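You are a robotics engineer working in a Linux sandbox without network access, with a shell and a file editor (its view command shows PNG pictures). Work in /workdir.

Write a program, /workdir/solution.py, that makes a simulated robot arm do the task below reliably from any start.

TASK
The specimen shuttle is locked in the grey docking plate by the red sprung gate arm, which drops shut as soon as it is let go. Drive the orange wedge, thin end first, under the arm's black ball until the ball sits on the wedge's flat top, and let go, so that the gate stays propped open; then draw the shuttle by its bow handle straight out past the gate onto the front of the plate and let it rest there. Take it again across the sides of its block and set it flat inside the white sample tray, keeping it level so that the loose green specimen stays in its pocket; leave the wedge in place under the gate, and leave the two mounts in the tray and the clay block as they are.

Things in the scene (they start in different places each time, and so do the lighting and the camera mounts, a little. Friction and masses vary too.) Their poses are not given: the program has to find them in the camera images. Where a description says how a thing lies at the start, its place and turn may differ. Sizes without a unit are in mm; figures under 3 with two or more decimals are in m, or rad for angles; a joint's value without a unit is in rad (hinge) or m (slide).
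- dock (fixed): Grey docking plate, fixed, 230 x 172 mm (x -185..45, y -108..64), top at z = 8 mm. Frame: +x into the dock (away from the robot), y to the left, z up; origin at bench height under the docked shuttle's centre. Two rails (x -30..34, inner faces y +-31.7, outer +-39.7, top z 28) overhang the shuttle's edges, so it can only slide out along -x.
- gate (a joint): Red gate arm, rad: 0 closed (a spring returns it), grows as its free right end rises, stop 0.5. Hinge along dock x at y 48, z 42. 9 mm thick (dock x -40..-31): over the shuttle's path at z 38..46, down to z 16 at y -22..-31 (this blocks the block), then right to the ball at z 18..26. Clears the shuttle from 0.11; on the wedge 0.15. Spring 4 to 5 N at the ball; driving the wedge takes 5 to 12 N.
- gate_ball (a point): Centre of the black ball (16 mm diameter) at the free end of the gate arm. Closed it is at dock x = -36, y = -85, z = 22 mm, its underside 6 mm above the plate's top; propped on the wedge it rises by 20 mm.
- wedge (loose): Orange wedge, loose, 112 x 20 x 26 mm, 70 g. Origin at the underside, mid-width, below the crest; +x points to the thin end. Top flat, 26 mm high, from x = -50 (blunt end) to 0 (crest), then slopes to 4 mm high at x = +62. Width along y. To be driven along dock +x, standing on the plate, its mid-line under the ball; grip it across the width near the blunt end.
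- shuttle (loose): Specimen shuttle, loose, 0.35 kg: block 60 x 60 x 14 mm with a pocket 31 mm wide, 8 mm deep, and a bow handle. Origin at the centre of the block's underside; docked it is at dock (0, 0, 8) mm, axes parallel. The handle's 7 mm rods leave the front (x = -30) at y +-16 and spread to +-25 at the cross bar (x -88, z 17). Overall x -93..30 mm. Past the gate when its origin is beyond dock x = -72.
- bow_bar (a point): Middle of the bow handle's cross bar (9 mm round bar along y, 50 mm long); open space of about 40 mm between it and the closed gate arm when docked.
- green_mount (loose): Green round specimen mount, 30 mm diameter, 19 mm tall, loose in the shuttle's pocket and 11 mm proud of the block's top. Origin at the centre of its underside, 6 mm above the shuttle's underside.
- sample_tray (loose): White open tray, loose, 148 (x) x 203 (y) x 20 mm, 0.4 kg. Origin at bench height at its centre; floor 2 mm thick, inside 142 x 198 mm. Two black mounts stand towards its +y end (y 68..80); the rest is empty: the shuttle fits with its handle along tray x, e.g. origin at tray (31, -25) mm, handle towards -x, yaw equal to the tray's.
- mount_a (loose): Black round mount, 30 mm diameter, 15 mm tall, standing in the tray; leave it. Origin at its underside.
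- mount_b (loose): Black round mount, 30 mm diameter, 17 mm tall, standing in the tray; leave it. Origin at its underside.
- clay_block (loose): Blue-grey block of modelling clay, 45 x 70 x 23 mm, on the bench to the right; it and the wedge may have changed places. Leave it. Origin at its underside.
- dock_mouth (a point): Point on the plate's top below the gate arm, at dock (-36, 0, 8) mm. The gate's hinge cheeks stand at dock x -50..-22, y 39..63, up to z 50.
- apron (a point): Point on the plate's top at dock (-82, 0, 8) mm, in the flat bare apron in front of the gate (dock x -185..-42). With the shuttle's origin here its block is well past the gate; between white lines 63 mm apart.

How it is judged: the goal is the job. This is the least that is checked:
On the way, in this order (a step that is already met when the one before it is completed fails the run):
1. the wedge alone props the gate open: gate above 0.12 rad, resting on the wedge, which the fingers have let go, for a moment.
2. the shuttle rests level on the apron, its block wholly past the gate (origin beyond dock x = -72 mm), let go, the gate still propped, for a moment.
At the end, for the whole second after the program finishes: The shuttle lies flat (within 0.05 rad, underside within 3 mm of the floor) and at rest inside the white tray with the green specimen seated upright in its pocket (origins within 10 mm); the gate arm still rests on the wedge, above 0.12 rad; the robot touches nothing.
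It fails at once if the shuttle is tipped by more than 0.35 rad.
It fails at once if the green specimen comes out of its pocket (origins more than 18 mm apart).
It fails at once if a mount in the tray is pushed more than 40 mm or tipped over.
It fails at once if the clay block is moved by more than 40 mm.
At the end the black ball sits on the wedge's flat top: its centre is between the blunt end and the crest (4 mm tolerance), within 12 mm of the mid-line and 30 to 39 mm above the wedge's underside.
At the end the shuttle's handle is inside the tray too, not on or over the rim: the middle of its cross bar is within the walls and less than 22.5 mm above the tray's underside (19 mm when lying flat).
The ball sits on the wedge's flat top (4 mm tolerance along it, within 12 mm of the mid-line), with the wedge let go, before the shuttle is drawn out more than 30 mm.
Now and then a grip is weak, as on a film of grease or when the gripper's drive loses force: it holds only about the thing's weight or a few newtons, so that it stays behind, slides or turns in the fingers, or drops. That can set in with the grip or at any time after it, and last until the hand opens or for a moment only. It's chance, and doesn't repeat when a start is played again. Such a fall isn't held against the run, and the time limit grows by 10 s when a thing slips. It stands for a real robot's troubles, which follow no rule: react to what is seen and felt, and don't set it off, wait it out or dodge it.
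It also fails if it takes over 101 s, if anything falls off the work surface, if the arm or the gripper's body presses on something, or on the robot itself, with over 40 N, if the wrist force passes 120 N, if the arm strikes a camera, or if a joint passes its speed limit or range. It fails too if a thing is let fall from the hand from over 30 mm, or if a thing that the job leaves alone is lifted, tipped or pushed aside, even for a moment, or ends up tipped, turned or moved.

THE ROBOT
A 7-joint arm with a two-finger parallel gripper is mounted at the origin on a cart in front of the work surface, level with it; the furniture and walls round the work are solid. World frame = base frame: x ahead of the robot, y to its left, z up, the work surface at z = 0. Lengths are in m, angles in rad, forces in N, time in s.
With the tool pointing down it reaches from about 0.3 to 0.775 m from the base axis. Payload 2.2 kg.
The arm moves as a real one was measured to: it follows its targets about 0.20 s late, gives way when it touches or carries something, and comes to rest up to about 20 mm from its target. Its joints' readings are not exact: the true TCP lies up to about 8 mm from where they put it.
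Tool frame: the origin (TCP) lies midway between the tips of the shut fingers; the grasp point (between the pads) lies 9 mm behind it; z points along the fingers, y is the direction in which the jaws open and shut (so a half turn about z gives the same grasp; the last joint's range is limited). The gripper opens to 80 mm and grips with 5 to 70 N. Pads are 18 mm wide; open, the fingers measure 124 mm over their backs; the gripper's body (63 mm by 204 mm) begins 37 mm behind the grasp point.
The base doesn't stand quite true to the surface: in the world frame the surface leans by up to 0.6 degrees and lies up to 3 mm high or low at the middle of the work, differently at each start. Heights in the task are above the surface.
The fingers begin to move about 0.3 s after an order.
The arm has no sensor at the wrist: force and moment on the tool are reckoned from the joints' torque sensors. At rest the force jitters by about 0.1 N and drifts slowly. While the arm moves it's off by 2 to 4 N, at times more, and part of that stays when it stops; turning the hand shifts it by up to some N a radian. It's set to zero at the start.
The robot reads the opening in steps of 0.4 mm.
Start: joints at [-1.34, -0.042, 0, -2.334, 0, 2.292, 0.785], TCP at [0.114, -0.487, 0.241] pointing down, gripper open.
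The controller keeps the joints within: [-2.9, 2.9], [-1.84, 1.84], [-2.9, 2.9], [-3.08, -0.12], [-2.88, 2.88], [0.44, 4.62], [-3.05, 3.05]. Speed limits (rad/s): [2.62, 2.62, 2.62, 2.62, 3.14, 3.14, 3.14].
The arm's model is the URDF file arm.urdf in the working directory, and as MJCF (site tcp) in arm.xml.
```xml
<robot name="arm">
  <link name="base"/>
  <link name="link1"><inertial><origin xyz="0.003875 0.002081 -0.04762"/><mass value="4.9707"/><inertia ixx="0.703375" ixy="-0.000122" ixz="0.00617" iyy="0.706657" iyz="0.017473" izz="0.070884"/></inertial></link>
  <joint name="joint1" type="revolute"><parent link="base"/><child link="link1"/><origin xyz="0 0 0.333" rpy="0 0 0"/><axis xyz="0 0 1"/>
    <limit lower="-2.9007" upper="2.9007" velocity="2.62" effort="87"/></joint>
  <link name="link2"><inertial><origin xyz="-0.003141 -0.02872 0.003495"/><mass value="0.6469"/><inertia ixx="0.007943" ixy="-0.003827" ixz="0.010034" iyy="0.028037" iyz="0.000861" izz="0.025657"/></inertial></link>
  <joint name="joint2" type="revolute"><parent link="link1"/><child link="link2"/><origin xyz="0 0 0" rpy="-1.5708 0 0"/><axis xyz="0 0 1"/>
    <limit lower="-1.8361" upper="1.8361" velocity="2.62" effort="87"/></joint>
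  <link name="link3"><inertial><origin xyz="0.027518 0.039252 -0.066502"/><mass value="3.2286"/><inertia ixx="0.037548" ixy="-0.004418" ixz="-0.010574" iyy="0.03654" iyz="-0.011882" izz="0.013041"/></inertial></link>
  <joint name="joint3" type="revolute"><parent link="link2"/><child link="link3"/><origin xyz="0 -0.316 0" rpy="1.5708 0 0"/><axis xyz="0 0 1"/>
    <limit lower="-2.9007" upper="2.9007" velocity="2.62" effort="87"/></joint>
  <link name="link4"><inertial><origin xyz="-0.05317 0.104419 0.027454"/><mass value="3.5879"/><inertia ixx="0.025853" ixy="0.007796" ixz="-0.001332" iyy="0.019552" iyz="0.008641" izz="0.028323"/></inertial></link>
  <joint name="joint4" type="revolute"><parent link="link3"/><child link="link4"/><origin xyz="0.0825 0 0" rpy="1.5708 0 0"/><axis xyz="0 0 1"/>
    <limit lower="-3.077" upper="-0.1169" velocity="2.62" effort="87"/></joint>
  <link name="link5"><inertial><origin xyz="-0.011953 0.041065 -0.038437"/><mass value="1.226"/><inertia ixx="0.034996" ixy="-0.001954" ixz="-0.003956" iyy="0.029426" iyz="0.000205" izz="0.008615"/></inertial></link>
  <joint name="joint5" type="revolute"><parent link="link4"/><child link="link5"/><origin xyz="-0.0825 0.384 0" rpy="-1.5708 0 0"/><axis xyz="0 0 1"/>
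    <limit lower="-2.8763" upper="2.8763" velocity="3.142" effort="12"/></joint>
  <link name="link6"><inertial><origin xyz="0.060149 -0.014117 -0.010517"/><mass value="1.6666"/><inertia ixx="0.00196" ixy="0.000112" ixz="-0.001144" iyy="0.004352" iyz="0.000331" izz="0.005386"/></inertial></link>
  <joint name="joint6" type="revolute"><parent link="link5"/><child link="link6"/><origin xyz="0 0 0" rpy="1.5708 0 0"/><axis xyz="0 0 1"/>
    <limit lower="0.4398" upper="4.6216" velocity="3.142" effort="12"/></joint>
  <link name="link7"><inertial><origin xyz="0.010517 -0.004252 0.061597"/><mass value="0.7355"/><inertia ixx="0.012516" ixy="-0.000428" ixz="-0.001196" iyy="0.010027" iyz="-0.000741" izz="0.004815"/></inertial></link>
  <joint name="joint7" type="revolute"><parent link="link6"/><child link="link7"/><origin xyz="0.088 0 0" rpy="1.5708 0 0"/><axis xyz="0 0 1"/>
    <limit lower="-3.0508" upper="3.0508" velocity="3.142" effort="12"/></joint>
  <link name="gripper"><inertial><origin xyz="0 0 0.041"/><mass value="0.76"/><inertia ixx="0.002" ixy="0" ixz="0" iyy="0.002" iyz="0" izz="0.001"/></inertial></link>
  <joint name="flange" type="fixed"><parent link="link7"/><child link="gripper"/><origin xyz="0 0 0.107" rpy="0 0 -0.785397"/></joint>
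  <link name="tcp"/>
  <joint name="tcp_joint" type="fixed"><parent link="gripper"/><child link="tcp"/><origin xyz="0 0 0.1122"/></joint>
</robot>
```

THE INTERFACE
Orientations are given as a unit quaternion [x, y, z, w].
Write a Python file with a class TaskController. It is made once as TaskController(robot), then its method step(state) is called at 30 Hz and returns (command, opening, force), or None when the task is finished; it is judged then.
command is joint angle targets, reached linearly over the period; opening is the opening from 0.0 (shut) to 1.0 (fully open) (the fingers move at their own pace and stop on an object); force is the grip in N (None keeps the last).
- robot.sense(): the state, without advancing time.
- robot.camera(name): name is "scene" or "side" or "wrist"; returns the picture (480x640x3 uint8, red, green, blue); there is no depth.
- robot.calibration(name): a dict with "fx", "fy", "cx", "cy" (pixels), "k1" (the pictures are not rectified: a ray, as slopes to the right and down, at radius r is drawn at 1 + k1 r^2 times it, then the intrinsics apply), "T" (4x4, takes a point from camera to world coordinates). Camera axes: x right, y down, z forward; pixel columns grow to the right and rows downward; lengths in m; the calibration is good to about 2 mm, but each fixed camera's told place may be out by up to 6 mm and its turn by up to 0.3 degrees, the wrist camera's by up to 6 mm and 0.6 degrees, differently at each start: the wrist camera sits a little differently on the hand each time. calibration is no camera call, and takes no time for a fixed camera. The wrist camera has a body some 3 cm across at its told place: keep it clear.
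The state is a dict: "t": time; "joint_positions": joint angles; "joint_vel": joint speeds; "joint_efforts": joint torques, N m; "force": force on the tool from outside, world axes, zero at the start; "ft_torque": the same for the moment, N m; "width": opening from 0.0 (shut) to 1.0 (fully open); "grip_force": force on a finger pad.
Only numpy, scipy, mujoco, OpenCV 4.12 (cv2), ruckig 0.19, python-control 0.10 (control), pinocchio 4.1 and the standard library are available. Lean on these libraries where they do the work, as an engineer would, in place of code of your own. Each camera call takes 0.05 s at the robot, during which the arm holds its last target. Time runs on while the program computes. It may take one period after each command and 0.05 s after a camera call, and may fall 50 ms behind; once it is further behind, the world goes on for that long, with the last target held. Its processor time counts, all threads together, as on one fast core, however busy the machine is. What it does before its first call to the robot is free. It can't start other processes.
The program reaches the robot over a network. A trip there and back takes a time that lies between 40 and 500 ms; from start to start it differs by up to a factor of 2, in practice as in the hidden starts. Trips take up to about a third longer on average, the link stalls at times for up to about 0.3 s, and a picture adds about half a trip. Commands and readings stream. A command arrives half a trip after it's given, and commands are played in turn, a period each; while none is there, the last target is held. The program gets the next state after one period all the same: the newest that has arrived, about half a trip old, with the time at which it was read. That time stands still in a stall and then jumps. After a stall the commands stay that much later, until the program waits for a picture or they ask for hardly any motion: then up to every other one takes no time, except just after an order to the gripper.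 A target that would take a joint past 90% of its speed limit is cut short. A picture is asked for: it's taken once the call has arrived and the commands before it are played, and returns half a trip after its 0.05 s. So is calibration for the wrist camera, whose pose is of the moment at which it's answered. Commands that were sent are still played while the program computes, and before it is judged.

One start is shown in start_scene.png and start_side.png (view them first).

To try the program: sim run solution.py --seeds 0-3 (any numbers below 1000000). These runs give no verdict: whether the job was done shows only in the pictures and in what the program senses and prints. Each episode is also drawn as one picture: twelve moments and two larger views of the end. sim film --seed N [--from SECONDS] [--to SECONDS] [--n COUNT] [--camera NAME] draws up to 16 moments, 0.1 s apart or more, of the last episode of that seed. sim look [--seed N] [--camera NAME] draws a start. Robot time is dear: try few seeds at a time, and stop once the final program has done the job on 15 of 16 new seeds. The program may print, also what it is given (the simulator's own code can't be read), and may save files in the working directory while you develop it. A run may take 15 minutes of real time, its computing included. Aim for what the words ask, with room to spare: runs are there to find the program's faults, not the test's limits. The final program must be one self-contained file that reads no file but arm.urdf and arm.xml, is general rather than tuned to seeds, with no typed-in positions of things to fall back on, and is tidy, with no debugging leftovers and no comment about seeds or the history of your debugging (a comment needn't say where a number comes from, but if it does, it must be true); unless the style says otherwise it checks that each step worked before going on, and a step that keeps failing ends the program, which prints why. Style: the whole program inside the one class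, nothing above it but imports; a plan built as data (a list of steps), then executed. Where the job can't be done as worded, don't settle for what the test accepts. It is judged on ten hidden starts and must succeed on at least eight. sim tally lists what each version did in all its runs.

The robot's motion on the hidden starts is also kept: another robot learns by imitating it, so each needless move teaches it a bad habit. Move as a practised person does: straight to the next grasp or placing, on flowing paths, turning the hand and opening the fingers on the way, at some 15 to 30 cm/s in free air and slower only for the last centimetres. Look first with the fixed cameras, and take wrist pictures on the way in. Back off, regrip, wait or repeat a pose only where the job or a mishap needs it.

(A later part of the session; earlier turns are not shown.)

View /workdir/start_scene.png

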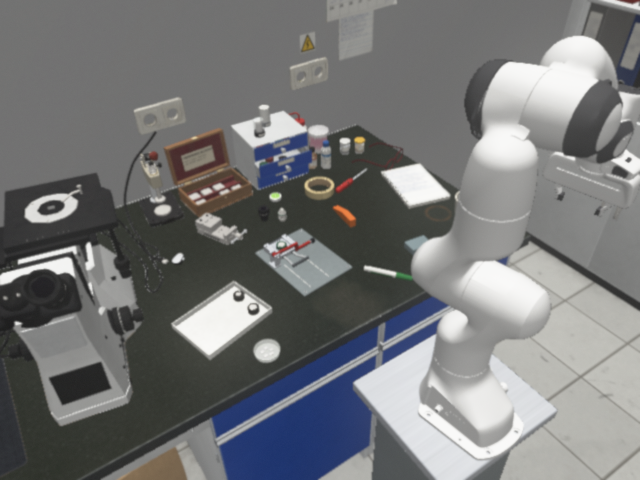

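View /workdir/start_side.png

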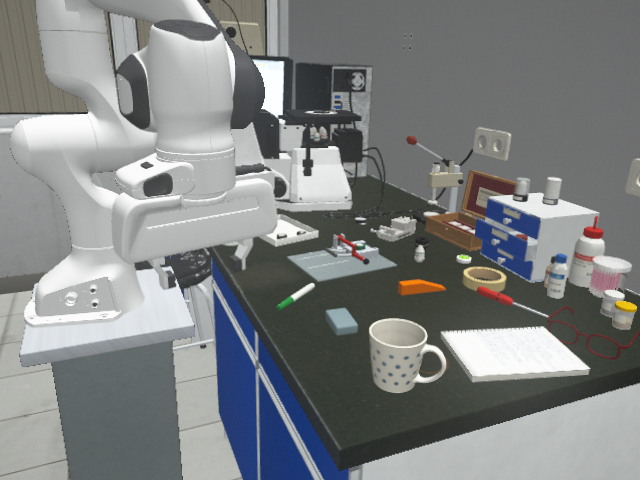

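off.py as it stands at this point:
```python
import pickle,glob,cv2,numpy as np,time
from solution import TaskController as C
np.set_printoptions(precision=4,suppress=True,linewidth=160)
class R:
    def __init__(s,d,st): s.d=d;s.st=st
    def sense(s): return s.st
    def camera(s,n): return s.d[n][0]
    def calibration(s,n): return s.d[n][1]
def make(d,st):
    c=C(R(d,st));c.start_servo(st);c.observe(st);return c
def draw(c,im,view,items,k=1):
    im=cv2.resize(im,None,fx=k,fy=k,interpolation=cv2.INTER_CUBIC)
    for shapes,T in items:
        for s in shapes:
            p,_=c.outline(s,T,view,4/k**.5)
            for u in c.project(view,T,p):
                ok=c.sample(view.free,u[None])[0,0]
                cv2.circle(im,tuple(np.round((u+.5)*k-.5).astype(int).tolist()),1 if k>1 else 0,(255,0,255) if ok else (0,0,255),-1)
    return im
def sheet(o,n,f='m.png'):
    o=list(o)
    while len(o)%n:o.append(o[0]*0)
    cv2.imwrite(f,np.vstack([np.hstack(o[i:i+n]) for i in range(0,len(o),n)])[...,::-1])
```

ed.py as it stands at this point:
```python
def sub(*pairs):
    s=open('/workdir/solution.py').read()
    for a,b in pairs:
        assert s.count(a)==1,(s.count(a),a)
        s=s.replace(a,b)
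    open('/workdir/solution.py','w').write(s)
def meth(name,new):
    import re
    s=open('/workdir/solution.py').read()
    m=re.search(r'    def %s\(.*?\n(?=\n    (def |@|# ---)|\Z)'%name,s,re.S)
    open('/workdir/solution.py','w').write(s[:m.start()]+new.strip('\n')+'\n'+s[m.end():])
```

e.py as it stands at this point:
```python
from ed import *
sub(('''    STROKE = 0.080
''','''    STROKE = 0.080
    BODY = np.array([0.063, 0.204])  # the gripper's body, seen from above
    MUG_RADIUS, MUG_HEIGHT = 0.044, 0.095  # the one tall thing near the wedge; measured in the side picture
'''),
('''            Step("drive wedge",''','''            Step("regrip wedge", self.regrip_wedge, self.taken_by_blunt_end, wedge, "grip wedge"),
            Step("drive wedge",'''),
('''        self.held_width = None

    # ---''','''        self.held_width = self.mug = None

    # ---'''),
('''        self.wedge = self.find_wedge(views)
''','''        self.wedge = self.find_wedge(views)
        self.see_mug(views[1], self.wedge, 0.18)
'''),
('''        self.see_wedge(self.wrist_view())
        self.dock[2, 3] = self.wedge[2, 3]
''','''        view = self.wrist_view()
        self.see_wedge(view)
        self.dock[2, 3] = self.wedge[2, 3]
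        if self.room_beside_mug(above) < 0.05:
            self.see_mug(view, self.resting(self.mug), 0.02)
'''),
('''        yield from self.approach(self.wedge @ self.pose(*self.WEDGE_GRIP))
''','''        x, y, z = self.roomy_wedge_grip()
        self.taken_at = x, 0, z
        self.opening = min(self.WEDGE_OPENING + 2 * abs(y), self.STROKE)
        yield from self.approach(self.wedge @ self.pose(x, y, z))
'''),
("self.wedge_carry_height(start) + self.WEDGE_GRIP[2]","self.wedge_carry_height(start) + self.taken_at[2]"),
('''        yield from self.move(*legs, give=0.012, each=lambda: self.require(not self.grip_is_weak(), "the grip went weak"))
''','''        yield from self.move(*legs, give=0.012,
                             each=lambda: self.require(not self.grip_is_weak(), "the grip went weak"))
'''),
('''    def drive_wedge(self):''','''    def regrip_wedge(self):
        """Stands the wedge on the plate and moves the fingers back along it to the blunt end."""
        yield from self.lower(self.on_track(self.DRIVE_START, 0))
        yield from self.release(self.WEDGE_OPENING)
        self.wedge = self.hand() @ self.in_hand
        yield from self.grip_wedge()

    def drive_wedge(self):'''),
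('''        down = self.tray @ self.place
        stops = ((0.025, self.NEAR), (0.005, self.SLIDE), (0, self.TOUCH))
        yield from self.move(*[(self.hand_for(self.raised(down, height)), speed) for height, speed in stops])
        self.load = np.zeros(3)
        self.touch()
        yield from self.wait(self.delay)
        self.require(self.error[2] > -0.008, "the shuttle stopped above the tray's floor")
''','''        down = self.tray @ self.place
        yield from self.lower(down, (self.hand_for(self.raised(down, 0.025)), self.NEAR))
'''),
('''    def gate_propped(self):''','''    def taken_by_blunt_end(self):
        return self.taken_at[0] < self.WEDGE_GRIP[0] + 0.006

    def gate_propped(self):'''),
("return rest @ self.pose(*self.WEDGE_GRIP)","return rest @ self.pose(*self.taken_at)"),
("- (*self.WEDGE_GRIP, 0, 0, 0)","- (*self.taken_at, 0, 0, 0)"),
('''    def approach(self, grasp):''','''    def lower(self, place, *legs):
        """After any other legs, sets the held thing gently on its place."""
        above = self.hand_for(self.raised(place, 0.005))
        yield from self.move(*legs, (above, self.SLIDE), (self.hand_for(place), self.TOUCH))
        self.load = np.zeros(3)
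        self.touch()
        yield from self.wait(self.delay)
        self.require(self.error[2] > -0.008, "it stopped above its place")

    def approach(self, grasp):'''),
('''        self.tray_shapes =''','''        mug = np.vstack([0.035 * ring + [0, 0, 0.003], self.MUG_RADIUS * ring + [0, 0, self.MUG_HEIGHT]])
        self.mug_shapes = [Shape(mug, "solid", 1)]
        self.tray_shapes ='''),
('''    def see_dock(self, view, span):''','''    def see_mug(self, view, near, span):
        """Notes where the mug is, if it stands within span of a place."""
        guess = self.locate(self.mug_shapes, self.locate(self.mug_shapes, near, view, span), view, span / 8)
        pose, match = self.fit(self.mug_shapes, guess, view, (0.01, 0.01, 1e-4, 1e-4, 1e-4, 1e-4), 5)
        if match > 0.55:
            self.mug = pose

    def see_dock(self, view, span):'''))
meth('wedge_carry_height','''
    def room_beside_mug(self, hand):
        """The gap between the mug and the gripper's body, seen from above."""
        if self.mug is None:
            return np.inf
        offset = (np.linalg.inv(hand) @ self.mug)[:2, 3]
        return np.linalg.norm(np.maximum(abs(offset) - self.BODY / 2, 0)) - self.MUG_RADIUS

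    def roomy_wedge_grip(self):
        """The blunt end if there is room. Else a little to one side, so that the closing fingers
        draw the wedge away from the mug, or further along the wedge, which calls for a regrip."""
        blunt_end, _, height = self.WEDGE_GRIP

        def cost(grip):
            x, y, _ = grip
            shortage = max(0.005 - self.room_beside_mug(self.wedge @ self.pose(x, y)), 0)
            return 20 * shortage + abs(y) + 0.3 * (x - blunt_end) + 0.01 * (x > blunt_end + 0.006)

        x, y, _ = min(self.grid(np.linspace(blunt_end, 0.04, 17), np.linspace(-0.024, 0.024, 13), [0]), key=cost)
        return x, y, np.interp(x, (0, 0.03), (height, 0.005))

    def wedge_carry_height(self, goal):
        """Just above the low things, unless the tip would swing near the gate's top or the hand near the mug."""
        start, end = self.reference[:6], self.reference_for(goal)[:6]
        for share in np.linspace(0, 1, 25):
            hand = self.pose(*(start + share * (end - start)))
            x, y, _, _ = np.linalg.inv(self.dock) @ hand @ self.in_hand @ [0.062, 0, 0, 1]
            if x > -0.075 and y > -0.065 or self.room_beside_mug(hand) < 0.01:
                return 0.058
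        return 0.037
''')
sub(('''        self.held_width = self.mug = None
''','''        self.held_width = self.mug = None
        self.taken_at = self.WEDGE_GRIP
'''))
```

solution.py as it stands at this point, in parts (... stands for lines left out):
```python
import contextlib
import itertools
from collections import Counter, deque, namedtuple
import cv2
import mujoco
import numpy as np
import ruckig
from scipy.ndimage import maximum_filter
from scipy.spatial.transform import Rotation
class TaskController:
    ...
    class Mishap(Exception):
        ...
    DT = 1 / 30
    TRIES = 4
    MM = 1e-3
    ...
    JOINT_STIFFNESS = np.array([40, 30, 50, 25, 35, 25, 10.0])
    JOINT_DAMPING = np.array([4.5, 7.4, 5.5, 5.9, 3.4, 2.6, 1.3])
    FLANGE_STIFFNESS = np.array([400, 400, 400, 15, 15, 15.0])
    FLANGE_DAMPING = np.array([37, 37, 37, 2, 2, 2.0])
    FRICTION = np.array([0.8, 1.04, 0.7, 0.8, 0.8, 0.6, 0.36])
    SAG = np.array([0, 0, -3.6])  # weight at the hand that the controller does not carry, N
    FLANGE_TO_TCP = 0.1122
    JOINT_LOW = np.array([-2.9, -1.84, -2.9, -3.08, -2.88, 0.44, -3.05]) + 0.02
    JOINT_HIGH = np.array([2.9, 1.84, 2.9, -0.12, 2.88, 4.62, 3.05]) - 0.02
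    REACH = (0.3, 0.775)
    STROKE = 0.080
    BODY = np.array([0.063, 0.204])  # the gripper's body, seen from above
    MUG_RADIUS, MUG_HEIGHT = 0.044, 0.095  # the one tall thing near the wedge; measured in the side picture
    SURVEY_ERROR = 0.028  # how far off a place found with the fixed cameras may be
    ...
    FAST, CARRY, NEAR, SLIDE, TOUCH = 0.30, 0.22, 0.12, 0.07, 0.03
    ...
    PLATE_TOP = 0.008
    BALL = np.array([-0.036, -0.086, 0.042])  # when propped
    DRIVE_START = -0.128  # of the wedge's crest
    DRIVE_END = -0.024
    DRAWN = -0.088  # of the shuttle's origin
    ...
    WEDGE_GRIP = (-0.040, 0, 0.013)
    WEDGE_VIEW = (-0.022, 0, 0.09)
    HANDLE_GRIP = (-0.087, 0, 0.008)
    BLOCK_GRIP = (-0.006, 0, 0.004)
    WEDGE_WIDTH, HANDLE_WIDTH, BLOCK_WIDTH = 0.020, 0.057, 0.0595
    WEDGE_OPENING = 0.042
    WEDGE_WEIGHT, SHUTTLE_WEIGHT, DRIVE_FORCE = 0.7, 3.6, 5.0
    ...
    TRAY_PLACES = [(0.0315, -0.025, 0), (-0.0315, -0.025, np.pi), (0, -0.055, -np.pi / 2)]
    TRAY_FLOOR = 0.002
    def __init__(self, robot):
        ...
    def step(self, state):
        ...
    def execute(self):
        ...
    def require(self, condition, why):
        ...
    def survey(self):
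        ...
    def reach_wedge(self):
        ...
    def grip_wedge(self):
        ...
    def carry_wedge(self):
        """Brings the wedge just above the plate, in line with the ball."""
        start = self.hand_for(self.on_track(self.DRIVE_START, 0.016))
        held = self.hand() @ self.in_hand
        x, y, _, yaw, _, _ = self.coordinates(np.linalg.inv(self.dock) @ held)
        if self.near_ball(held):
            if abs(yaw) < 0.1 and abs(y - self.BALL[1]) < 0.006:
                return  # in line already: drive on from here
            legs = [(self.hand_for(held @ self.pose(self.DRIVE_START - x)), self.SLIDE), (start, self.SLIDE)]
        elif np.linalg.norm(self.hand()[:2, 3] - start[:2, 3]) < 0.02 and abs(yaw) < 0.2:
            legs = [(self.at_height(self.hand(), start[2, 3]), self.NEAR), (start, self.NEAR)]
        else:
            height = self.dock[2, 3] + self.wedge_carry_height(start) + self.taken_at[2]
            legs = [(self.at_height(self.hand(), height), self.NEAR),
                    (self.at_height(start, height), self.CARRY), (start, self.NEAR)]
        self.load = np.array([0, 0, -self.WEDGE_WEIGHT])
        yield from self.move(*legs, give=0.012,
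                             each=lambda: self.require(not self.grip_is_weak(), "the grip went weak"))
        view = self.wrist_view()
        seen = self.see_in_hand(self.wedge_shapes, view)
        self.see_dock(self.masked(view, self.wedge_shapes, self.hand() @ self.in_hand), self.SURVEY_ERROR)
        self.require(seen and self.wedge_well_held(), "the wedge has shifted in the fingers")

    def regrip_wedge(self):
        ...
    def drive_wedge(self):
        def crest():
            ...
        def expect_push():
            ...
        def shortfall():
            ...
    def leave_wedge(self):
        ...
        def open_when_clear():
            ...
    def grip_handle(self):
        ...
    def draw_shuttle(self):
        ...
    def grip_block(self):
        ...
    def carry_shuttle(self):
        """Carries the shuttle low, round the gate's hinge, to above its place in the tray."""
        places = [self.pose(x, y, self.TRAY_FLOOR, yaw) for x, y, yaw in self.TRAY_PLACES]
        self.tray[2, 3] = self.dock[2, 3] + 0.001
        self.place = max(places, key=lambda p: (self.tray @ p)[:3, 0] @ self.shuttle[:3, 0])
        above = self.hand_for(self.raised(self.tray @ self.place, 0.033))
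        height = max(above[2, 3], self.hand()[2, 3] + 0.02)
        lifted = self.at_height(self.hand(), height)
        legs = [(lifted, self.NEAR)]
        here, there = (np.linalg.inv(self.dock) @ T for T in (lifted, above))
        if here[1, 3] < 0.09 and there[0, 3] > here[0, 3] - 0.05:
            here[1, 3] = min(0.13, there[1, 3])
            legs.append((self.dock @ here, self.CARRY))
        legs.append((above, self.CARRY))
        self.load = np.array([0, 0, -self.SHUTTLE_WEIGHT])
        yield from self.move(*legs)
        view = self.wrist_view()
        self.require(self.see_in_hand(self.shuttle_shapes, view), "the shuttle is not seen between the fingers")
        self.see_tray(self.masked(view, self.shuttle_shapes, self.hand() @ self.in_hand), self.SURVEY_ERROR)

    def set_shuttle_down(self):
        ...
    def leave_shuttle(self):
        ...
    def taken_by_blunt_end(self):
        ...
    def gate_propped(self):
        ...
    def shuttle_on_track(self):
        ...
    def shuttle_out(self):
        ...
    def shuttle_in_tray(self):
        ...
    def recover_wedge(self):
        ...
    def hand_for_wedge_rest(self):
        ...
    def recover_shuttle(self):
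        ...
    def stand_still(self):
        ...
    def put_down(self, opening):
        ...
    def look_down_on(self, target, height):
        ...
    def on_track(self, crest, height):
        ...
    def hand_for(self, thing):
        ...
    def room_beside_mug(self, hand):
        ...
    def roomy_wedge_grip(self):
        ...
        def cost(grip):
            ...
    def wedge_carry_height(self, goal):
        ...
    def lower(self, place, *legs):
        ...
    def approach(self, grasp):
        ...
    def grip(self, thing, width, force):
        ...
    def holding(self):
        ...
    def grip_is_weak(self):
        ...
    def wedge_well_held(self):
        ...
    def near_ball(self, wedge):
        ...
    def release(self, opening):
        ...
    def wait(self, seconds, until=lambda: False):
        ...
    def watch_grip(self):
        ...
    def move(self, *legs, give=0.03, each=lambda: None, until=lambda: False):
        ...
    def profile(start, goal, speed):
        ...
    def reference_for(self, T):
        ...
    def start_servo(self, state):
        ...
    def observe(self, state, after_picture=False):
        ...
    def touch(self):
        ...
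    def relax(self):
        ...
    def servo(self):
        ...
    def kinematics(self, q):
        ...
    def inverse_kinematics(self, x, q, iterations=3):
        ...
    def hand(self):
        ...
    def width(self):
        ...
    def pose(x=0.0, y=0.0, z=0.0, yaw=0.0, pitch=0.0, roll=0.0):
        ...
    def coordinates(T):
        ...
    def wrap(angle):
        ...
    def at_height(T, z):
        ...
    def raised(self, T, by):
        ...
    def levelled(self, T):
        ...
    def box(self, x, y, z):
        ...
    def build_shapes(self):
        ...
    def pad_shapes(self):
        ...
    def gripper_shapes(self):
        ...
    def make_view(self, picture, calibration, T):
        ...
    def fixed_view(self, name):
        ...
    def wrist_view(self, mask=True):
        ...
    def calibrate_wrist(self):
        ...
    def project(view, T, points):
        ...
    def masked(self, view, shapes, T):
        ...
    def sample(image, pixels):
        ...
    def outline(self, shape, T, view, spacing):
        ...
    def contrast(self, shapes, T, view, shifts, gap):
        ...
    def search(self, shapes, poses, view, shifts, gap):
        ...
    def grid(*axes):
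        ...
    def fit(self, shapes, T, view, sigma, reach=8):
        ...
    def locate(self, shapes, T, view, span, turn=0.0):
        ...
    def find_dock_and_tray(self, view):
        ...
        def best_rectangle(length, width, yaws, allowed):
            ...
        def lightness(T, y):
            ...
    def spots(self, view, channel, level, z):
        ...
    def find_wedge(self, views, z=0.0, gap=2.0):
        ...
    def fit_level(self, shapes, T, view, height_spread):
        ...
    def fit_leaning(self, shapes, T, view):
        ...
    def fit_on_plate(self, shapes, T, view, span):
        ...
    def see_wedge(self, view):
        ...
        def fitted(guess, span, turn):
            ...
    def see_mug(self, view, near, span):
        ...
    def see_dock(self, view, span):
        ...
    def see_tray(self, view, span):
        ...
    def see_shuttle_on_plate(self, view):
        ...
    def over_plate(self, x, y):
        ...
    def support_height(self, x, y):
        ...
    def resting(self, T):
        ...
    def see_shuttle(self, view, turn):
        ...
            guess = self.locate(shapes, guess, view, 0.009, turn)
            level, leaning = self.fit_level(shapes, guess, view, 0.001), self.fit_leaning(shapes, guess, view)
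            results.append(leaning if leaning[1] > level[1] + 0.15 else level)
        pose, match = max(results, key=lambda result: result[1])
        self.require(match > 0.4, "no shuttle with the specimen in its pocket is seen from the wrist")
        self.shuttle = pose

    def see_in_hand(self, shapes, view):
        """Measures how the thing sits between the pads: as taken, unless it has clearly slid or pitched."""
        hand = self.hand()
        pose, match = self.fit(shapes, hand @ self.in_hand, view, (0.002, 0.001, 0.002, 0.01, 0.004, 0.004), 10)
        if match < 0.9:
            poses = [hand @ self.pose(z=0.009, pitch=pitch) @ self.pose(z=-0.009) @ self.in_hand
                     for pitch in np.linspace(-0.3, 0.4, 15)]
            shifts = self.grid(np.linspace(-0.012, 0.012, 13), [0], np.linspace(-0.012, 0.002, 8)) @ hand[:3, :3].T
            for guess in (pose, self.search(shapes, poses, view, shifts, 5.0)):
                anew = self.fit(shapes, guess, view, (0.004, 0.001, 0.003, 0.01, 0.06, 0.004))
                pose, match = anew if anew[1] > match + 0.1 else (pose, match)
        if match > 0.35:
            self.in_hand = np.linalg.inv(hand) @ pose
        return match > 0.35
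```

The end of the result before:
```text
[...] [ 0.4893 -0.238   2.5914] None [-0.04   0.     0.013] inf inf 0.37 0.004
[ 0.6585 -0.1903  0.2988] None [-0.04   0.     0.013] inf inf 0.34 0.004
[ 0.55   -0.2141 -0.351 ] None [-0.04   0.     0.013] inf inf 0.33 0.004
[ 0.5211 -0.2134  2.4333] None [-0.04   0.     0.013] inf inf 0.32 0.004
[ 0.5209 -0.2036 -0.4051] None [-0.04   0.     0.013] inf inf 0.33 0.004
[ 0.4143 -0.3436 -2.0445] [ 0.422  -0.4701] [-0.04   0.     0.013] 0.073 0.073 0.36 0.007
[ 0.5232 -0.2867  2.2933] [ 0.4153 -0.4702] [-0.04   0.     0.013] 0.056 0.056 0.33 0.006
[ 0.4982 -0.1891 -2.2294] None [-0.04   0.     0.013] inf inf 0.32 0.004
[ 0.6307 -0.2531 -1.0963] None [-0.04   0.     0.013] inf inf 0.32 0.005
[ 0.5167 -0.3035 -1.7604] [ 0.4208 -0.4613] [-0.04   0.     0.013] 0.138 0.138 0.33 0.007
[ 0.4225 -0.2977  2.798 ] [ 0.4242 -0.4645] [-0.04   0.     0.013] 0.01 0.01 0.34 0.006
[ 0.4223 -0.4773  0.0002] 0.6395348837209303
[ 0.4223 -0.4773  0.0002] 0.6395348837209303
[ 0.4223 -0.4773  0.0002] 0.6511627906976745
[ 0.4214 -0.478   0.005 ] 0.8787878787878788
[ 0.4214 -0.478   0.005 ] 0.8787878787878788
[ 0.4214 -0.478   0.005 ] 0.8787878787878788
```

```bash
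cd /workdir && python mkdev.py && sim run dev.py --seeds 102,1107,1067,1024
```

```text
seed 102: ran (36.58 s, 0.6 s of it while the program computed)
  peaks (forces smoothed over 0.04 s; joint_speed as a share of its limit): {'wrist_N': 9.04, 'joint_speed': 0.47}
  printed:
    9.1 s, carry wedge: the wedge has shifted in the fingers
    Done at 35.1 s.
    data/r1799223394.288.pkl survey@0.0 reach wedge@1.5 grip wedge@3.7 carry wedge@6.1 recover@9.1 grip wedge@14.4 carry wedge@16.6 drive wedge@17.9 leave wedge@20.3 grip handle@22.6 draw shuttle@24.3 grip block@26.8 carry shuttle@28.7 set shuttle down@31.4 leave shuttle@32.7
    ball in wedge [-14.7  -1.6  34.3] shuttle vs place [ 0.8 -0.3 -0.5 -4.   5.7  0.6]
    max err dict_values([0.0, 1.6, 2.8, 4.4, 11.2, 2.2, 3.1, 2.1, 2.5, 2.0, 3.5, 2.4, 1.7])
seed 1107: ran (38.6 s, 0.65 s of it while the program computed)
  peaks (forces smoothed over 0.04 s; joint_speed as a share of its limit): {'wrist_N': 7.1, 'joint_speed': 0.52}
  printed:
    10.7 s, carry wedge: the wedge has shifted in the fingers
    Done at 37.1 s.
    data/r1799223396.606.pkl survey@0.0 reach wedge@1.5 grip wedge@4.7 carry wedge@7.1 recover@10.7 grip wedge@15.8 carry wedge@18.0 drive wedge@19.8 leave wedge@22.2 grip handle@24.5 draw shuttle@26.2 grip block@28.7 carry shuttle@30.6 set shuttle down@33.4 leave shuttle@34.8
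    ball in wedge [-16.8   0.2  34.3] shuttle vs place [ -1.3  -3.    0.1 -11.7  -0.1   6. ]
    max err dict_values([0.0, 1.0, 2.4, 3.3, 3.5, 2.5, 3.2, 1.2, 2.0, 2.5, 3.1, 1.3, 1.7])
seed 1067: ran (26.14 s, 0.72 s of it while the program computed)
  peaks (forces smoothed over 0.04 s; joint_speed as a share of its limit): {'wrist_N': 6.57, 'joint_speed': 0.52}
  printed:
    Done at 24.7 s.
    data/r1799223382.362.pkl survey@0.0 reach wedge@1.2 grip wedge@3.5 carry wedge@5.6 drive wedge@8.1 leave wedge@10.5 grip handle@12.9 draw shuttle@14.6 grip block@16.9 carry shuttle@18.6 set shuttle down@21.1 leave shuttle@22.5
    ball in wedge [-15.   -0.6  34.3] shuttle vs place [ 0.9 -0.6 -1.   0.9  6.4  0. ]
    max err dict_values([0.0, 2.0, 1.9, 2.9, 2.0, 3.1, 1.2, 2.3, 1.9, 3.5, 1.8, 1.5])
seed 1024: ran (30.32 s, 0.57 s of it while the program computed)
  peaks (forces smoothed over 0.04 s; joint_speed as a share of its limit): {'wrist_N': 8.2, 'joint_speed': 0.44}
  printed:
    Done at 28.9 s.
    data/r1799223387.199.pkl survey@0.0 reach wedge@1.3 grip wedge@3.3 carry wedge@6.0 regrip wedge@8.5 drive wedge@12.0 leave wedge@14.2 grip handle@16.5 draw shuttle@18.3 grip block@20.8 carry shuttle@22.6 set shuttle down@25.2 leave shuttle@26.6
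    ball in wedge [-14.9   1.1  34. ] shuttle vs place [-0.4 -1.2  0.   1.5  2.8  9.6]
    max err dict_values([0.0, 1.7, 3.4, 8.3, 4.4, 5.6, 4.9, 3.6, 3.8, 3.3, 3.4, 2.3, 3.9])
seed 102 drawn, picture: /workdir/pics/film_60_102.png
seed 1024 drawn, picture: /workdir/pics/film_60_1024.png
seed 1067 drawn, picture: /workdir/pics/film_60_1067.png
seed 1107 drawn, picture: /workdir/pics/film_60_1107.png
4 run
```

```bash
cd /workdir && python - <<'E'
from off import *
c=C(None);o=[]
for f in('data/r1799223394.288.pkl','data/r1799223396.606.pkl','data/r1799223387.199.pkl'):
    log,pics,cal,mount=pickle.load(open(f,'rb'))
    for n,im,st,fits in pics[3:6]:
        for name,sh,T,(P,m),VT in fits:
            print(round(st['t'],1),name,len(sh),sh[0][1],(c.coordinates(np.linalg.inv(P)@c.kinematics(st['joint_positions'])[0])*1e3).round(1),round(m,2))
        v=c.make_view(im,cal[n],fits[0][4]);o.append(draw(c,im,v,[([c.Shape(*s) for s in x[1]],x[3][0]) for x in fits]))
    print([(round(l['st']['width']*80,1),round(l['st']['grip_force'])) for l in log if l['name'] in('grip wedge','carry wedge')][40:100:3])
sheet(o,3)
E
```

View /workdir/m.png

```text
3.7 reach wedge 1 orange [-36.4  -5.5  90.1  25.4   0.3   4.1] 0.99
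3.7 reach wedge 1 solid [ 50.1 126.1  90.2   4.9   0.6   0.4] 0.64
9.1 carry wedge 1 orange [-32.1   3.1  15.7  11.9  -0.1  -2.3] 0.18
9.1 carry wedge 1 orange [ -32.6    2.4    6.    50.  -270.3  -14.1] 0.56
9.1 carry wedge 1 orange [ -32.9    0.6   14.8    5.2 -410.9   -0.5] 0.5
9.1 carry wedge 5 light [-169.8  -81.5   35.7  -13.1   20.3    6.2] 0.97
9.1 carry wedge 5 light [-169.8  -81.5   35.7  -13.1   20.7    6.1] 0.97
10.0 recover 1 orange [ -33.6    2.4    5.4   55.  -270.1  -14.2] 0.56
10.0 recover 1 orange [ -35.3    2.3    5.5   65.5 -230.5  -11.7] 0.63
10.0 recover 1 orange [ -33.2    2.2    5.6   68.9 -214.9  -16.4] 0.59
[(74.0, 0), (74.0, 0), (74.0, 0), (74.0, 0), (74.0, 0), (73.6, 0), (64.8, 0), (55.1, 0), (45.1, 0), (35.1, 0), (26.2, 0), (20.4, 57), (20.4, 57), (20.4, 57), (20.4, 57), (20.4, 57), (20.4, 57), (20.4, 57), (20.4, 57), (20.4, 57)]
4.7 reach wedge 1 orange [-13.8 -16.   83.6 -36.    0.2  -1.9] 0.95
4.7 reach wedge 1 solid [  34.4 -149.2   83.6    4.5    0.2    0.7] 0.76
10.7 carry wedge 1 orange [-43.5  -2.8  12.2   2.3   0.6  -0.6] 0.1
10.7 carry wedge 1 orange [-44.4  -3.7  11.5   1.7   5.5  -0.7] 0.15
10.7 carry wedge 1 orange [-41.6  -1.6  15.1  -7.4 421.2  -3.2] 0.35
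10.7 carry wedge 5 light [-164.   -86.3   38.7  -10.1   13.8    4.2] 0.93
10.7 carry wedge 5 light [-164.   -86.3   38.7  -10.1   14.1    4.3] 0.93
11.6 recover 1 orange [-37.4  -1.6  16.5 -24.4 422.9  -6.7] 0.47
11.6 recover 1 orange [-31.7  -2.4  18.3 -27.  445.   -8.3] 0.5
11.6 recover 1 orange [-29.   -2.6  18.2  -6.2 490.5  -3.1] 0.5
[(79.8, 0), (79.8, 0), (79.8, 0), (79.8, 0), (77.1, 0), (68.2, 0), (59.4, 0), (47.8, 0), (37.8, 0), (28.1, 0), (20.8, 57), (20.8, 57), (20.8, 57), (20.8, 57), (20.8, 57), (20.8, 57), (20.8, 57), (20.8, 57), (20.8, 57), (20.8, 57)]
3.3 reach wedge 1 orange [-26.7   3.4  85.8   9.2   0.9   3.6] 0.98
3.3 reach wedge 1 solid [-20.6 118.3  85.8   5.1   0.7   0.3] 0.39
8.5 carry wedge 1 orange [ 41.1  -2.6   4.1 -11.   -0.8   1.9] 0.46
8.5 carry wedge 1 orange [ 41.8  -3.3   5.4 -15.6 -15.2   1.9] 0.53
8.5 carry wedge 1 orange [ 36.2  -0.6   3.4  -1.4 299.5   1.8] 0.34
8.5 carry wedge 5 light [-86.3 -77.9  31.2 -10.2  12.1  14.2] 0.96
8.5 carry wedge 5 light [-86.3 -77.8  31.3 -10.2  10.8  13.7] 0.96
16.5 leave wedge 5 light [-87.8   1.2  60.2   0.7  -5.    4.9] 0.74
16.5 leave wedge 5 light [-87.8   1.2  60.2   0.7  -4.9   4.6] 0.74
16.5 leave wedge 1 orange [-68.5  87.2  52.3  21.2  -4.3   5.2] 0.8
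[(79.8, 0), (79.8, 0), (79.8, 0), (79.8, 0), (79.8, 0), (79.8, 0), (79.8, 0), (79.8, 0), (79.8, 0), (74.0, 0), (64.4, 0), (54.4, 0), (44.7, 0), (35.5, 0), (24.7, 2), (20.8, 52), (20.4, 53), (20.4, 52), (20.1, 53), (20.1, 53)]
```

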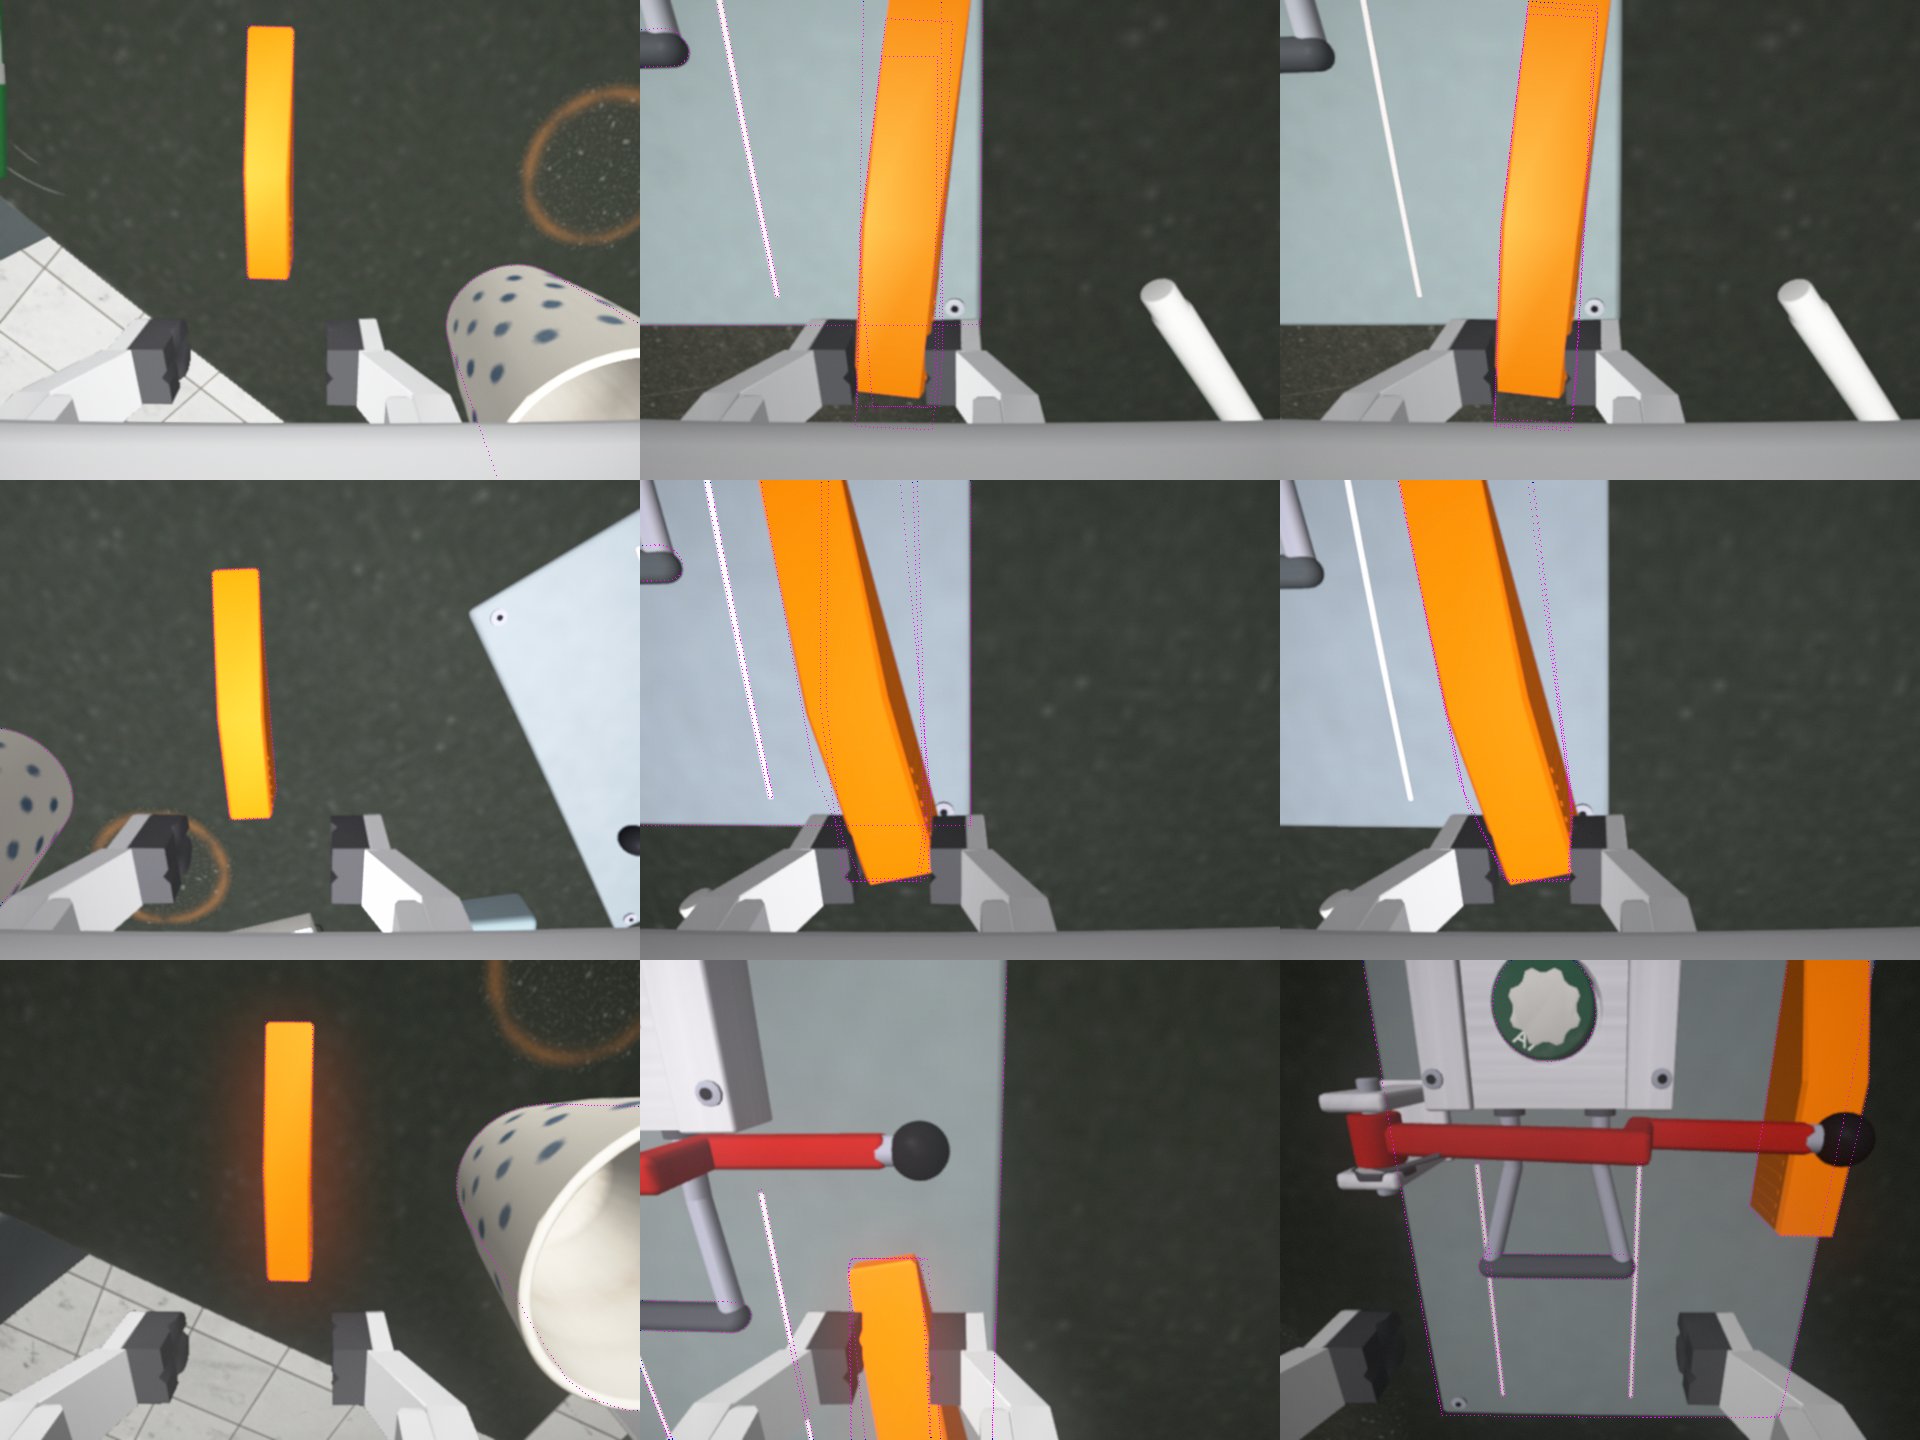

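```bash
cd /workdir && cat > e.py <<'E'
from ed import *
meth('taken_by_blunt_end','''
    def held_for_driving(self):
        x, _, _, yaw, _, _ = self.coordinates(np.linalg.inv(self.in_hand))
        return x < self.WEDGE_GRIP[0] + 0.007 and abs(yaw) < 0.04
''')
meth('roomy_wedge_grip','''
    def roomy_wedge_grip(self):
        """The blunt end if there is room; else further along the wedge and, failing that, to one side."""
        blunt_end, _, height = self.WEDGE_GRIP

        def cost(grip):
            x, y, _ = grip
            return 100 * max(0.005 - self.room_beside_mug(self.wedge @ self.pose(x, y)), 0) + 8 * abs(y) + x

        x, y, _ = min(self.grid(np.linspace(blunt_end, 0.04, 17), np.linspace(-0.024, 0.024, 13), [0]), key=cost)
        return x, y, np.interp(x, (0, 0.03), (height, 0.005))
''')
meth('see_in_hand','''
    def see_in_hand(self, shapes, view):
        """Measures how the thing sits between the pads: as taken, unless it has clearly slid or turned."""
        hand = self.hand()
        pose, match = self.fit(shapes, hand @ self.in_hand, view, (0.002, 0.001, 0.002, 0.01, 0.004, 0.004), 10)
        if match < 0.9:
            shifts = self.grid(np.linspace(-0.012, 0.012, 13), [0], np.linspace(-0.012, 0.002, 8)) @ hand[:3, :3].T
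            angles = np.linspace(-0.4, 0.4, 17)
            for turns, spread in (([self.pose(z=0.009, pitch=angle) for angle in angles], (0.01, 0.06)),
                                  ([self.pose(z=0.009, yaw=angle) for angle in angles], (0.06, 0.004))):
                poses = [hand @ turn @ self.pose(z=-0.009) @ self.in_hand for turn in turns]
                for guess in (pose, self.search(shapes, poses, view, shifts, 5.0)):
                    anew = self.fit(shapes, guess, view, (0.004, 0.002, 0.003, *spread, 0.004))
                    pose, match = anew if anew[1] > match + 0.1 else (pose, match)
        if match > 0.35:
            self.in_hand = np.linalg.inv(hand) @ pose
        return match > 0.35
''')
sub(("self.regrip_wedge, self.taken_by_blunt_end,","self.regrip_wedge, self.held_for_driving,"),
('''"""Stands the wedge on the plate and moves the fingers back along it to the blunt end."""''','''"""Stands the wedge on the plate and takes it squarely by the blunt end."""'''))
E
python e.py; cat > t18.py <<'E'
from off import *
for f in sorted(glob.glob('data/r*')+glob.glob('old/r*')):
    try: log,pics,cal,mount=pickle.load(open(f,'rb'))
    except Exception: continue
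    c=C(None)
    for n,im,st,fits in pics:
        if n!='wrist' or not fits or fits[0][0] not in('carry wedge','carry shuttle'): continue
        c.state=st;v=c.masked(c.make_view(im,cal[n],fits[0][4]),c.gripper_shapes(),c.hand())
        c.in_hand=np.linalg.inv(c.hand())@fits[0][2];sh=c.wedge_shapes if fits[0][0]=='carry wedge' else c.shuttle_shapes
        ms=[];c.fit=lambda *a:(r:=C.fit(c,*a),ms.append(round(float(r[1]),2)))[0]
        t=time.time();ok=c.see_in_hand(sh,v);print(f[-11:],round(st['t']),fits[0][0],ok,(c.coordinates(np.linalg.inv(c.in_hand))*1e3).round(),ms,round(time.time()-t,2))
for f in('data/r1799223394.288.pkl','data/r1799223396.606.pkl','data/r1799223387.199.pkl'):
    log,pics,cal,mount=pickle.load(open(f,'rb'));c=C(None)
    n,im,st,fits=pics[3];c.state=st;v=c.masked(c.make_view(im,cal[n],fits[0][4]),c.gripper_shapes(),c.hand())
    ang=np.linspace(0,2*np.pi,24,endpoint=False);ring=np.c_[np.cos(ang),np.sin(ang),0*ang]
    for r0,r1,h in((.035,.044,.095),(.035,.045,.095),(.034,.045,.095),(.035,.044,.098),(.034,.044,.098)):
        sh=[c.Shape(np.vstack([ring*r0+[0,0,.003],ring*r1+[0,0,h]]),'solid',1)]
        print(r0,r1,h,[(r[0][:3,3].round(4),round(r[1],2)) for r in (c.fit(sh,fits[1][2],v,(.01,.01,z,1e-4,1e-4,1e-4),5) for z in(1e-4,.003))])
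E
python t18.py
```

```text
853.693.pkl 8 carry wedge True [-39.  -0.  17. -15.   1.  -1.] [1.0] 0.01
853.693.pkl 20 carry shuttle True [-5. -0.  3. -0.  1. -3.] [0.79, 0.81, 0.88, 0.81, 0.81] 0.1
858.496.pkl 10 carry wedge True [-40.  -0.  15.   5.  -0.  -2.] [1.0] 0.01
858.496.pkl 25 carry shuttle True [-6.  0.  4. -2.  1. -2.] [0.81, 0.8, 0.8, 0.8, 0.8] 0.1
860.964.pkl 9 carry wedge True [-38.   0.  13.  -8.   1.  -2.] [1.0] 0.01
860.964.pkl 24 carry shuttle True [-6. -0.  4. -2.  0. -1.] [0.81, 0.84, 0.54, 0.83, 0.82] 0.09
869.212.pkl 11 carry wedge True [-36.  -1.  19.   3. -90.  -0.] [1.0] 0.01
869.212.pkl 20 carry wedge True [-38.  -0.  13. -31.   2.  -3.] [1.0] 0.01
869.212.pkl 34 carry shuttle True [-5.  0.  3.  1.  0. -3.] [0.65, 0.66, 0.68, 0.65, 0.65] 0.09
878.977.pkl 9 carry wedge True [-37.   0.  14.   7.   1.  -3.] [1.0] 0.01
878.977.pkl 22 carry shuttle True [-5. -0.  3.  3.  1. -3.] [0.64, 0.65, 0.7, 0.65, 0.65] 0.09
887.617.pkl 10 carry wedge True [-39.  -0.  16.   4.   0.  -4.] [1.0] 0.01
887.617.pkl 23 carry shuttle True [-5.  0.  4.  4.  1. -5.] [0.65, 0.64, 0.68, 0.64, 0.64] 0.1
155.771.pkl 9 carry wedge True [-40.  -0.  15.   6.   0.  -1.] [1.0] 0.01
155.771.pkl 35 carry wedge True [-38.  -2.  17. -33. 305. -21.] [0.6, 0.86, 0.71, 0.86, 0.67] 0.06
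155.771.pkl 59 carry wedge True [-41.  -0.   9.  30.   2.  -1.] [0.91] 0.01
155.771.pkl 79 carry shuttle True [-4.  0.  3. -2. -0. -1.] [0.98] 0.01
192.168.pkl 14 carry wedge True [-38.  -0.  14. -13.  -0.  -3.] [1.0] 0.01
192.168.pkl 27 carry shuttle False [-5. -0.  3.  2.  1. -2.] [0.1, 0.1, 0.16, 0.11, 0.12] 0.1
416.640.pkl 9 carry wedge True [-40.  -0.  15.   6.   0.  -1.] [1.0] 0.01
445.197.pkl 9 carry wedge True [-38.   0.  14.   1.   2.  -3.] [0.99] 0.01
562.497.pkl 14 carry wedge True [-35.   0.  14.   6.   2.  -4.] [1.0] 0.01
562.497.pkl 42 carry shuttle True [-3. -0.  3. -1.  1.  1.] [0.8, 0.79, 0.8, 0.79, 0.79] 0.1
630.549.pkl 9 carry wedge True [-38.   0.  14.   1.   2.  -3.] [0.99] 0.01
675.913.pkl 9 carry wedge True [-38.   0.  14.   1.   2.  -3.] [0.99] 0.01
675.913.pkl 28 carry shuttle True [ -3.  -0.   8. -11.   1.  -4.] [0.66, 0.63, 0.65, 0.65, 0.65] 0.1
382.362.pkl 8 carry wedge True [-39.  -0.  14.  -5.   0.  -2.] [1.0] 0.01
382.362.pkl 21 carry shuttle True [-4. -0.  5.  2.  2. -1.] [0.67, 0.69, 0.7, 0.67, 0.67] 0.11
387.199.pkl 8 carry wedge True [  42.   -1.    7. -195.   -1.    2.] [0.46, 0.53, 0.41, 0.71, 0.83] 0.05
387.199.pkl 25 carry shuttle True [-5. -0.  6.  3.  3. -0.] [0.74, 0.74, 0.75, 0.73, 0.72] 0.1
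394.288.pkl 9 carry wedge True [-40.   0.  14. 124.  -0.  -1.] [0.18, 0.57, 0.5, 0.57, 1.0] 0.05
394.288.pkl 18 carry wedge True [-40.  -0.  14. -34.   0.  -2.] [0.99] 0.01
394.288.pkl 31 carry shuttle True [-5.  0.  4. -3.  2. -2.] [0.68, 0.71, 0.71, 0.67, 0.68] 0.09
396.606.pkl 11 carry wedge True [ -40.   -1.   17. -218.    2.   -4.] [0.1, 0.15, 0.48, 0.49, 1.0] 0.05
396.606.pkl 20 carry wedge True [-41.   0.  12. -27.   1.  -2.] [1.0] 0.01
396.606.pkl 33 carry shuttle True [-5. -0.  5.  1.  2. -1.] [0.83, 0.83, 0.83, 0.83, 0.83] 0.09
142.881.pkl 8 carry wedge True [ -36.   -0.   15.    6. -202.   -3.] [0.99] 0.01
142.881.pkl 22 carry shuttle True [-21.   0.   6.   9. 136.  -2.] [0.09, 0.08, 0.47, 0.51, 0.42] 0.09
346.648.pkl 8 carry wedge True [ -39.    0.   13.  -17. -200.   -3.] [1.0] 0.01
346.648.pkl 21 carry shuttle True [-5. -0.  4.  0.  1. -5.] [0.82, 0.82, 0.83, 0.81, 0.82] 0.09
347.563.pkl 8 carry wedge True [ -38.    0.   12.   11. -199.   -3.] [0.99] 0.01
347.563.pkl 21 carry shuttle True [-5. -0.  3.  3.  2. -3.] [0.81, 0.8, 0.81, 0.81, 0.81] 0.09
349.899.pkl 9 carry wedge True [ -40.   -0.   14.   19. -199.   -3.] [0.98] 0.01
349.899.pkl 22 carry shuttle True [-5. -0.  4.  3.  1. -2.] [0.81, 0.82, 0.84, 0.81, 0.81] 0.09
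351.768.pkl 10 carry wedge True [ -41.   -0.   13.   22. -200.   -1.] [1.0] 0.01
474.804.pkl 8 carry wedge True [ -40.   -0.   16.  -10. -200.   -3.] [0.91] 0.01
490.425.pkl 9 carry wedge True [ -41.   -0.   13.   13. -198.   -1.] [1.0] 0.01
490.425.pkl 23 carry shuttle True [-5. -0.  3. -1.  2. -4.] [0.81, 0.8, 0.72, 0.81, 0.81] 0.1
496.798.pkl 10 carry wedge True [ -41.   -0.   13.   22. -200.   -1.] [1.0] 0.01
496.798.pkl 27 carry shuttle True [-5. -0.  3. -1.  2. -4.] [0.82, 0.83, 0.83, 0.82, 0.82] 0.09
502.147.pkl 9 carry wedge True [ -39.    1.   12.   54. -483.  -15.] [0.28, 0.93, 0.67, 0.93, 0.82] 0.05
502.147.pkl 16 carry wedge True [ -39.    0.   13.    5. -201.    1.] [0.92] 0.01
502.147.pkl 29 carry shuttle True [-5. -0.  3. -4.  1. -4.] [0.81, 0.82, 0.82, 0.81, 0.81] 0.09
505.402.pkl 11 carry wedge True [ -38.   -1.   16.    7. -203.    1.] [1.0] 0.01
505.402.pkl 27 carry shuttle True [-5. -0.  3.  2.  1. -1.] [0.65, 0.66, 0.66, 0.65, 0.65] 0.11
514.795.pkl 10 carry wedge True [ -41.   -0.   12.    7. -199.   -5.] [1.0] 0.01
514.795.pkl 23 carry shuttle True [-5. -0.  3. -0.  1. -3.] [0.81, 0.82, 0.82, 0.81, 0.81] 0.11
0.035 0.044 0.095 [(array([ 0.4222, -0.4774,  0.0002]), np.float64(0.64)), (array([ 0.4224, -0.4762,  0.002 ]), np.float64(0.63))]
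0.035 0.045 0.095 [(array([ 0.4224, -0.4773,  0.0002]), np.float64(0.63)), (array([ 0.4224, -0.4762,  0.0019]), np.float64(0.69))]
0.034 0.045 0.095 [(array([ 0.4226, -0.4761,  0.0002]), np.float64(0.59)), (array([ 0.4225, -0.4741,  0.0034]), np.float64(0.64))]
0.035 0.044 0.098 [(array([ 0.4223, -0.4773,  0.0002]), np.float64(0.62)), (array([ 0.4224, -0.4764,  0.0017]), np.float64(0.62))]
0.034 0.044 0.098 [(array([ 0.4225, -0.4762,  0.0002]), np.float64(0.6)), (array([ 0.4225, -0.4745,  0.0029]), np.float64(0.6))]
0.035 0.044 0.095 [(array([ 0.4229, -0.4798,  0.0069]), np.float64(0.76)), (array([ 0.4229, -0.4801,  0.0067]), np.float64(0.77))]
0.035 0.045 0.095 [(array([ 0.4229, -0.4799,  0.0069]), np.float64(0.77)), (array([ 0.4229, -0.4801,  0.0067]), np.float64(0.76))]
0.034 0.045 0.095 [(array([ 0.4232, -0.4787,  0.0069]), np.float64(0.77)), (array([ 0.4231, -0.4781,  0.0075]), np.float64(0.76))]
0.035 0.044 0.098 [(array([ 0.4229, -0.4799,  0.0069]), np.float64(0.75)), (array([ 0.4229, -0.4801,  0.0067]), np.float64(0.75))]
0.034 0.044 0.098 [(array([ 0.4232, -0.4787,  0.0069]), np.float64(0.75)), (array([ 0.4231, -0.4782,  0.0075]), np.float64(0.75))]
0.035 0.044 0.095 [(array([ 0.4212, -0.4771,  0.0046]), np.float64(0.39)), (array([ 0.4212, -0.4766,  0.0056]), np.float64(0.4))]
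0.035 0.045 0.095 [(array([ 0.4211, -0.477 ,  0.0046]), np.float64(0.41)), (array([ 0.4209, -0.4759,  0.0071]), np.float64(0.46))]
0.034 0.045 0.095 [(array([ 0.4211, -0.4759,  0.0046]), np.float64(0.37)), (array([ 0.421 , -0.4743,  0.0082]), np.float64(0.43))]
0.035 0.044 0.098 [(array([ 0.4213, -0.4771,  0.0046]), np.float64(0.39)), (array([ 0.4213, -0.4766,  0.0056]), np.float64(0.41))]
0.034 0.044 0.098 [(array([ 0.4213, -0.4759,  0.0046]), np.float64(0.37)), (array([ 0.4211, -0.4748,  0.0072]), np.float64(0.39))]
```

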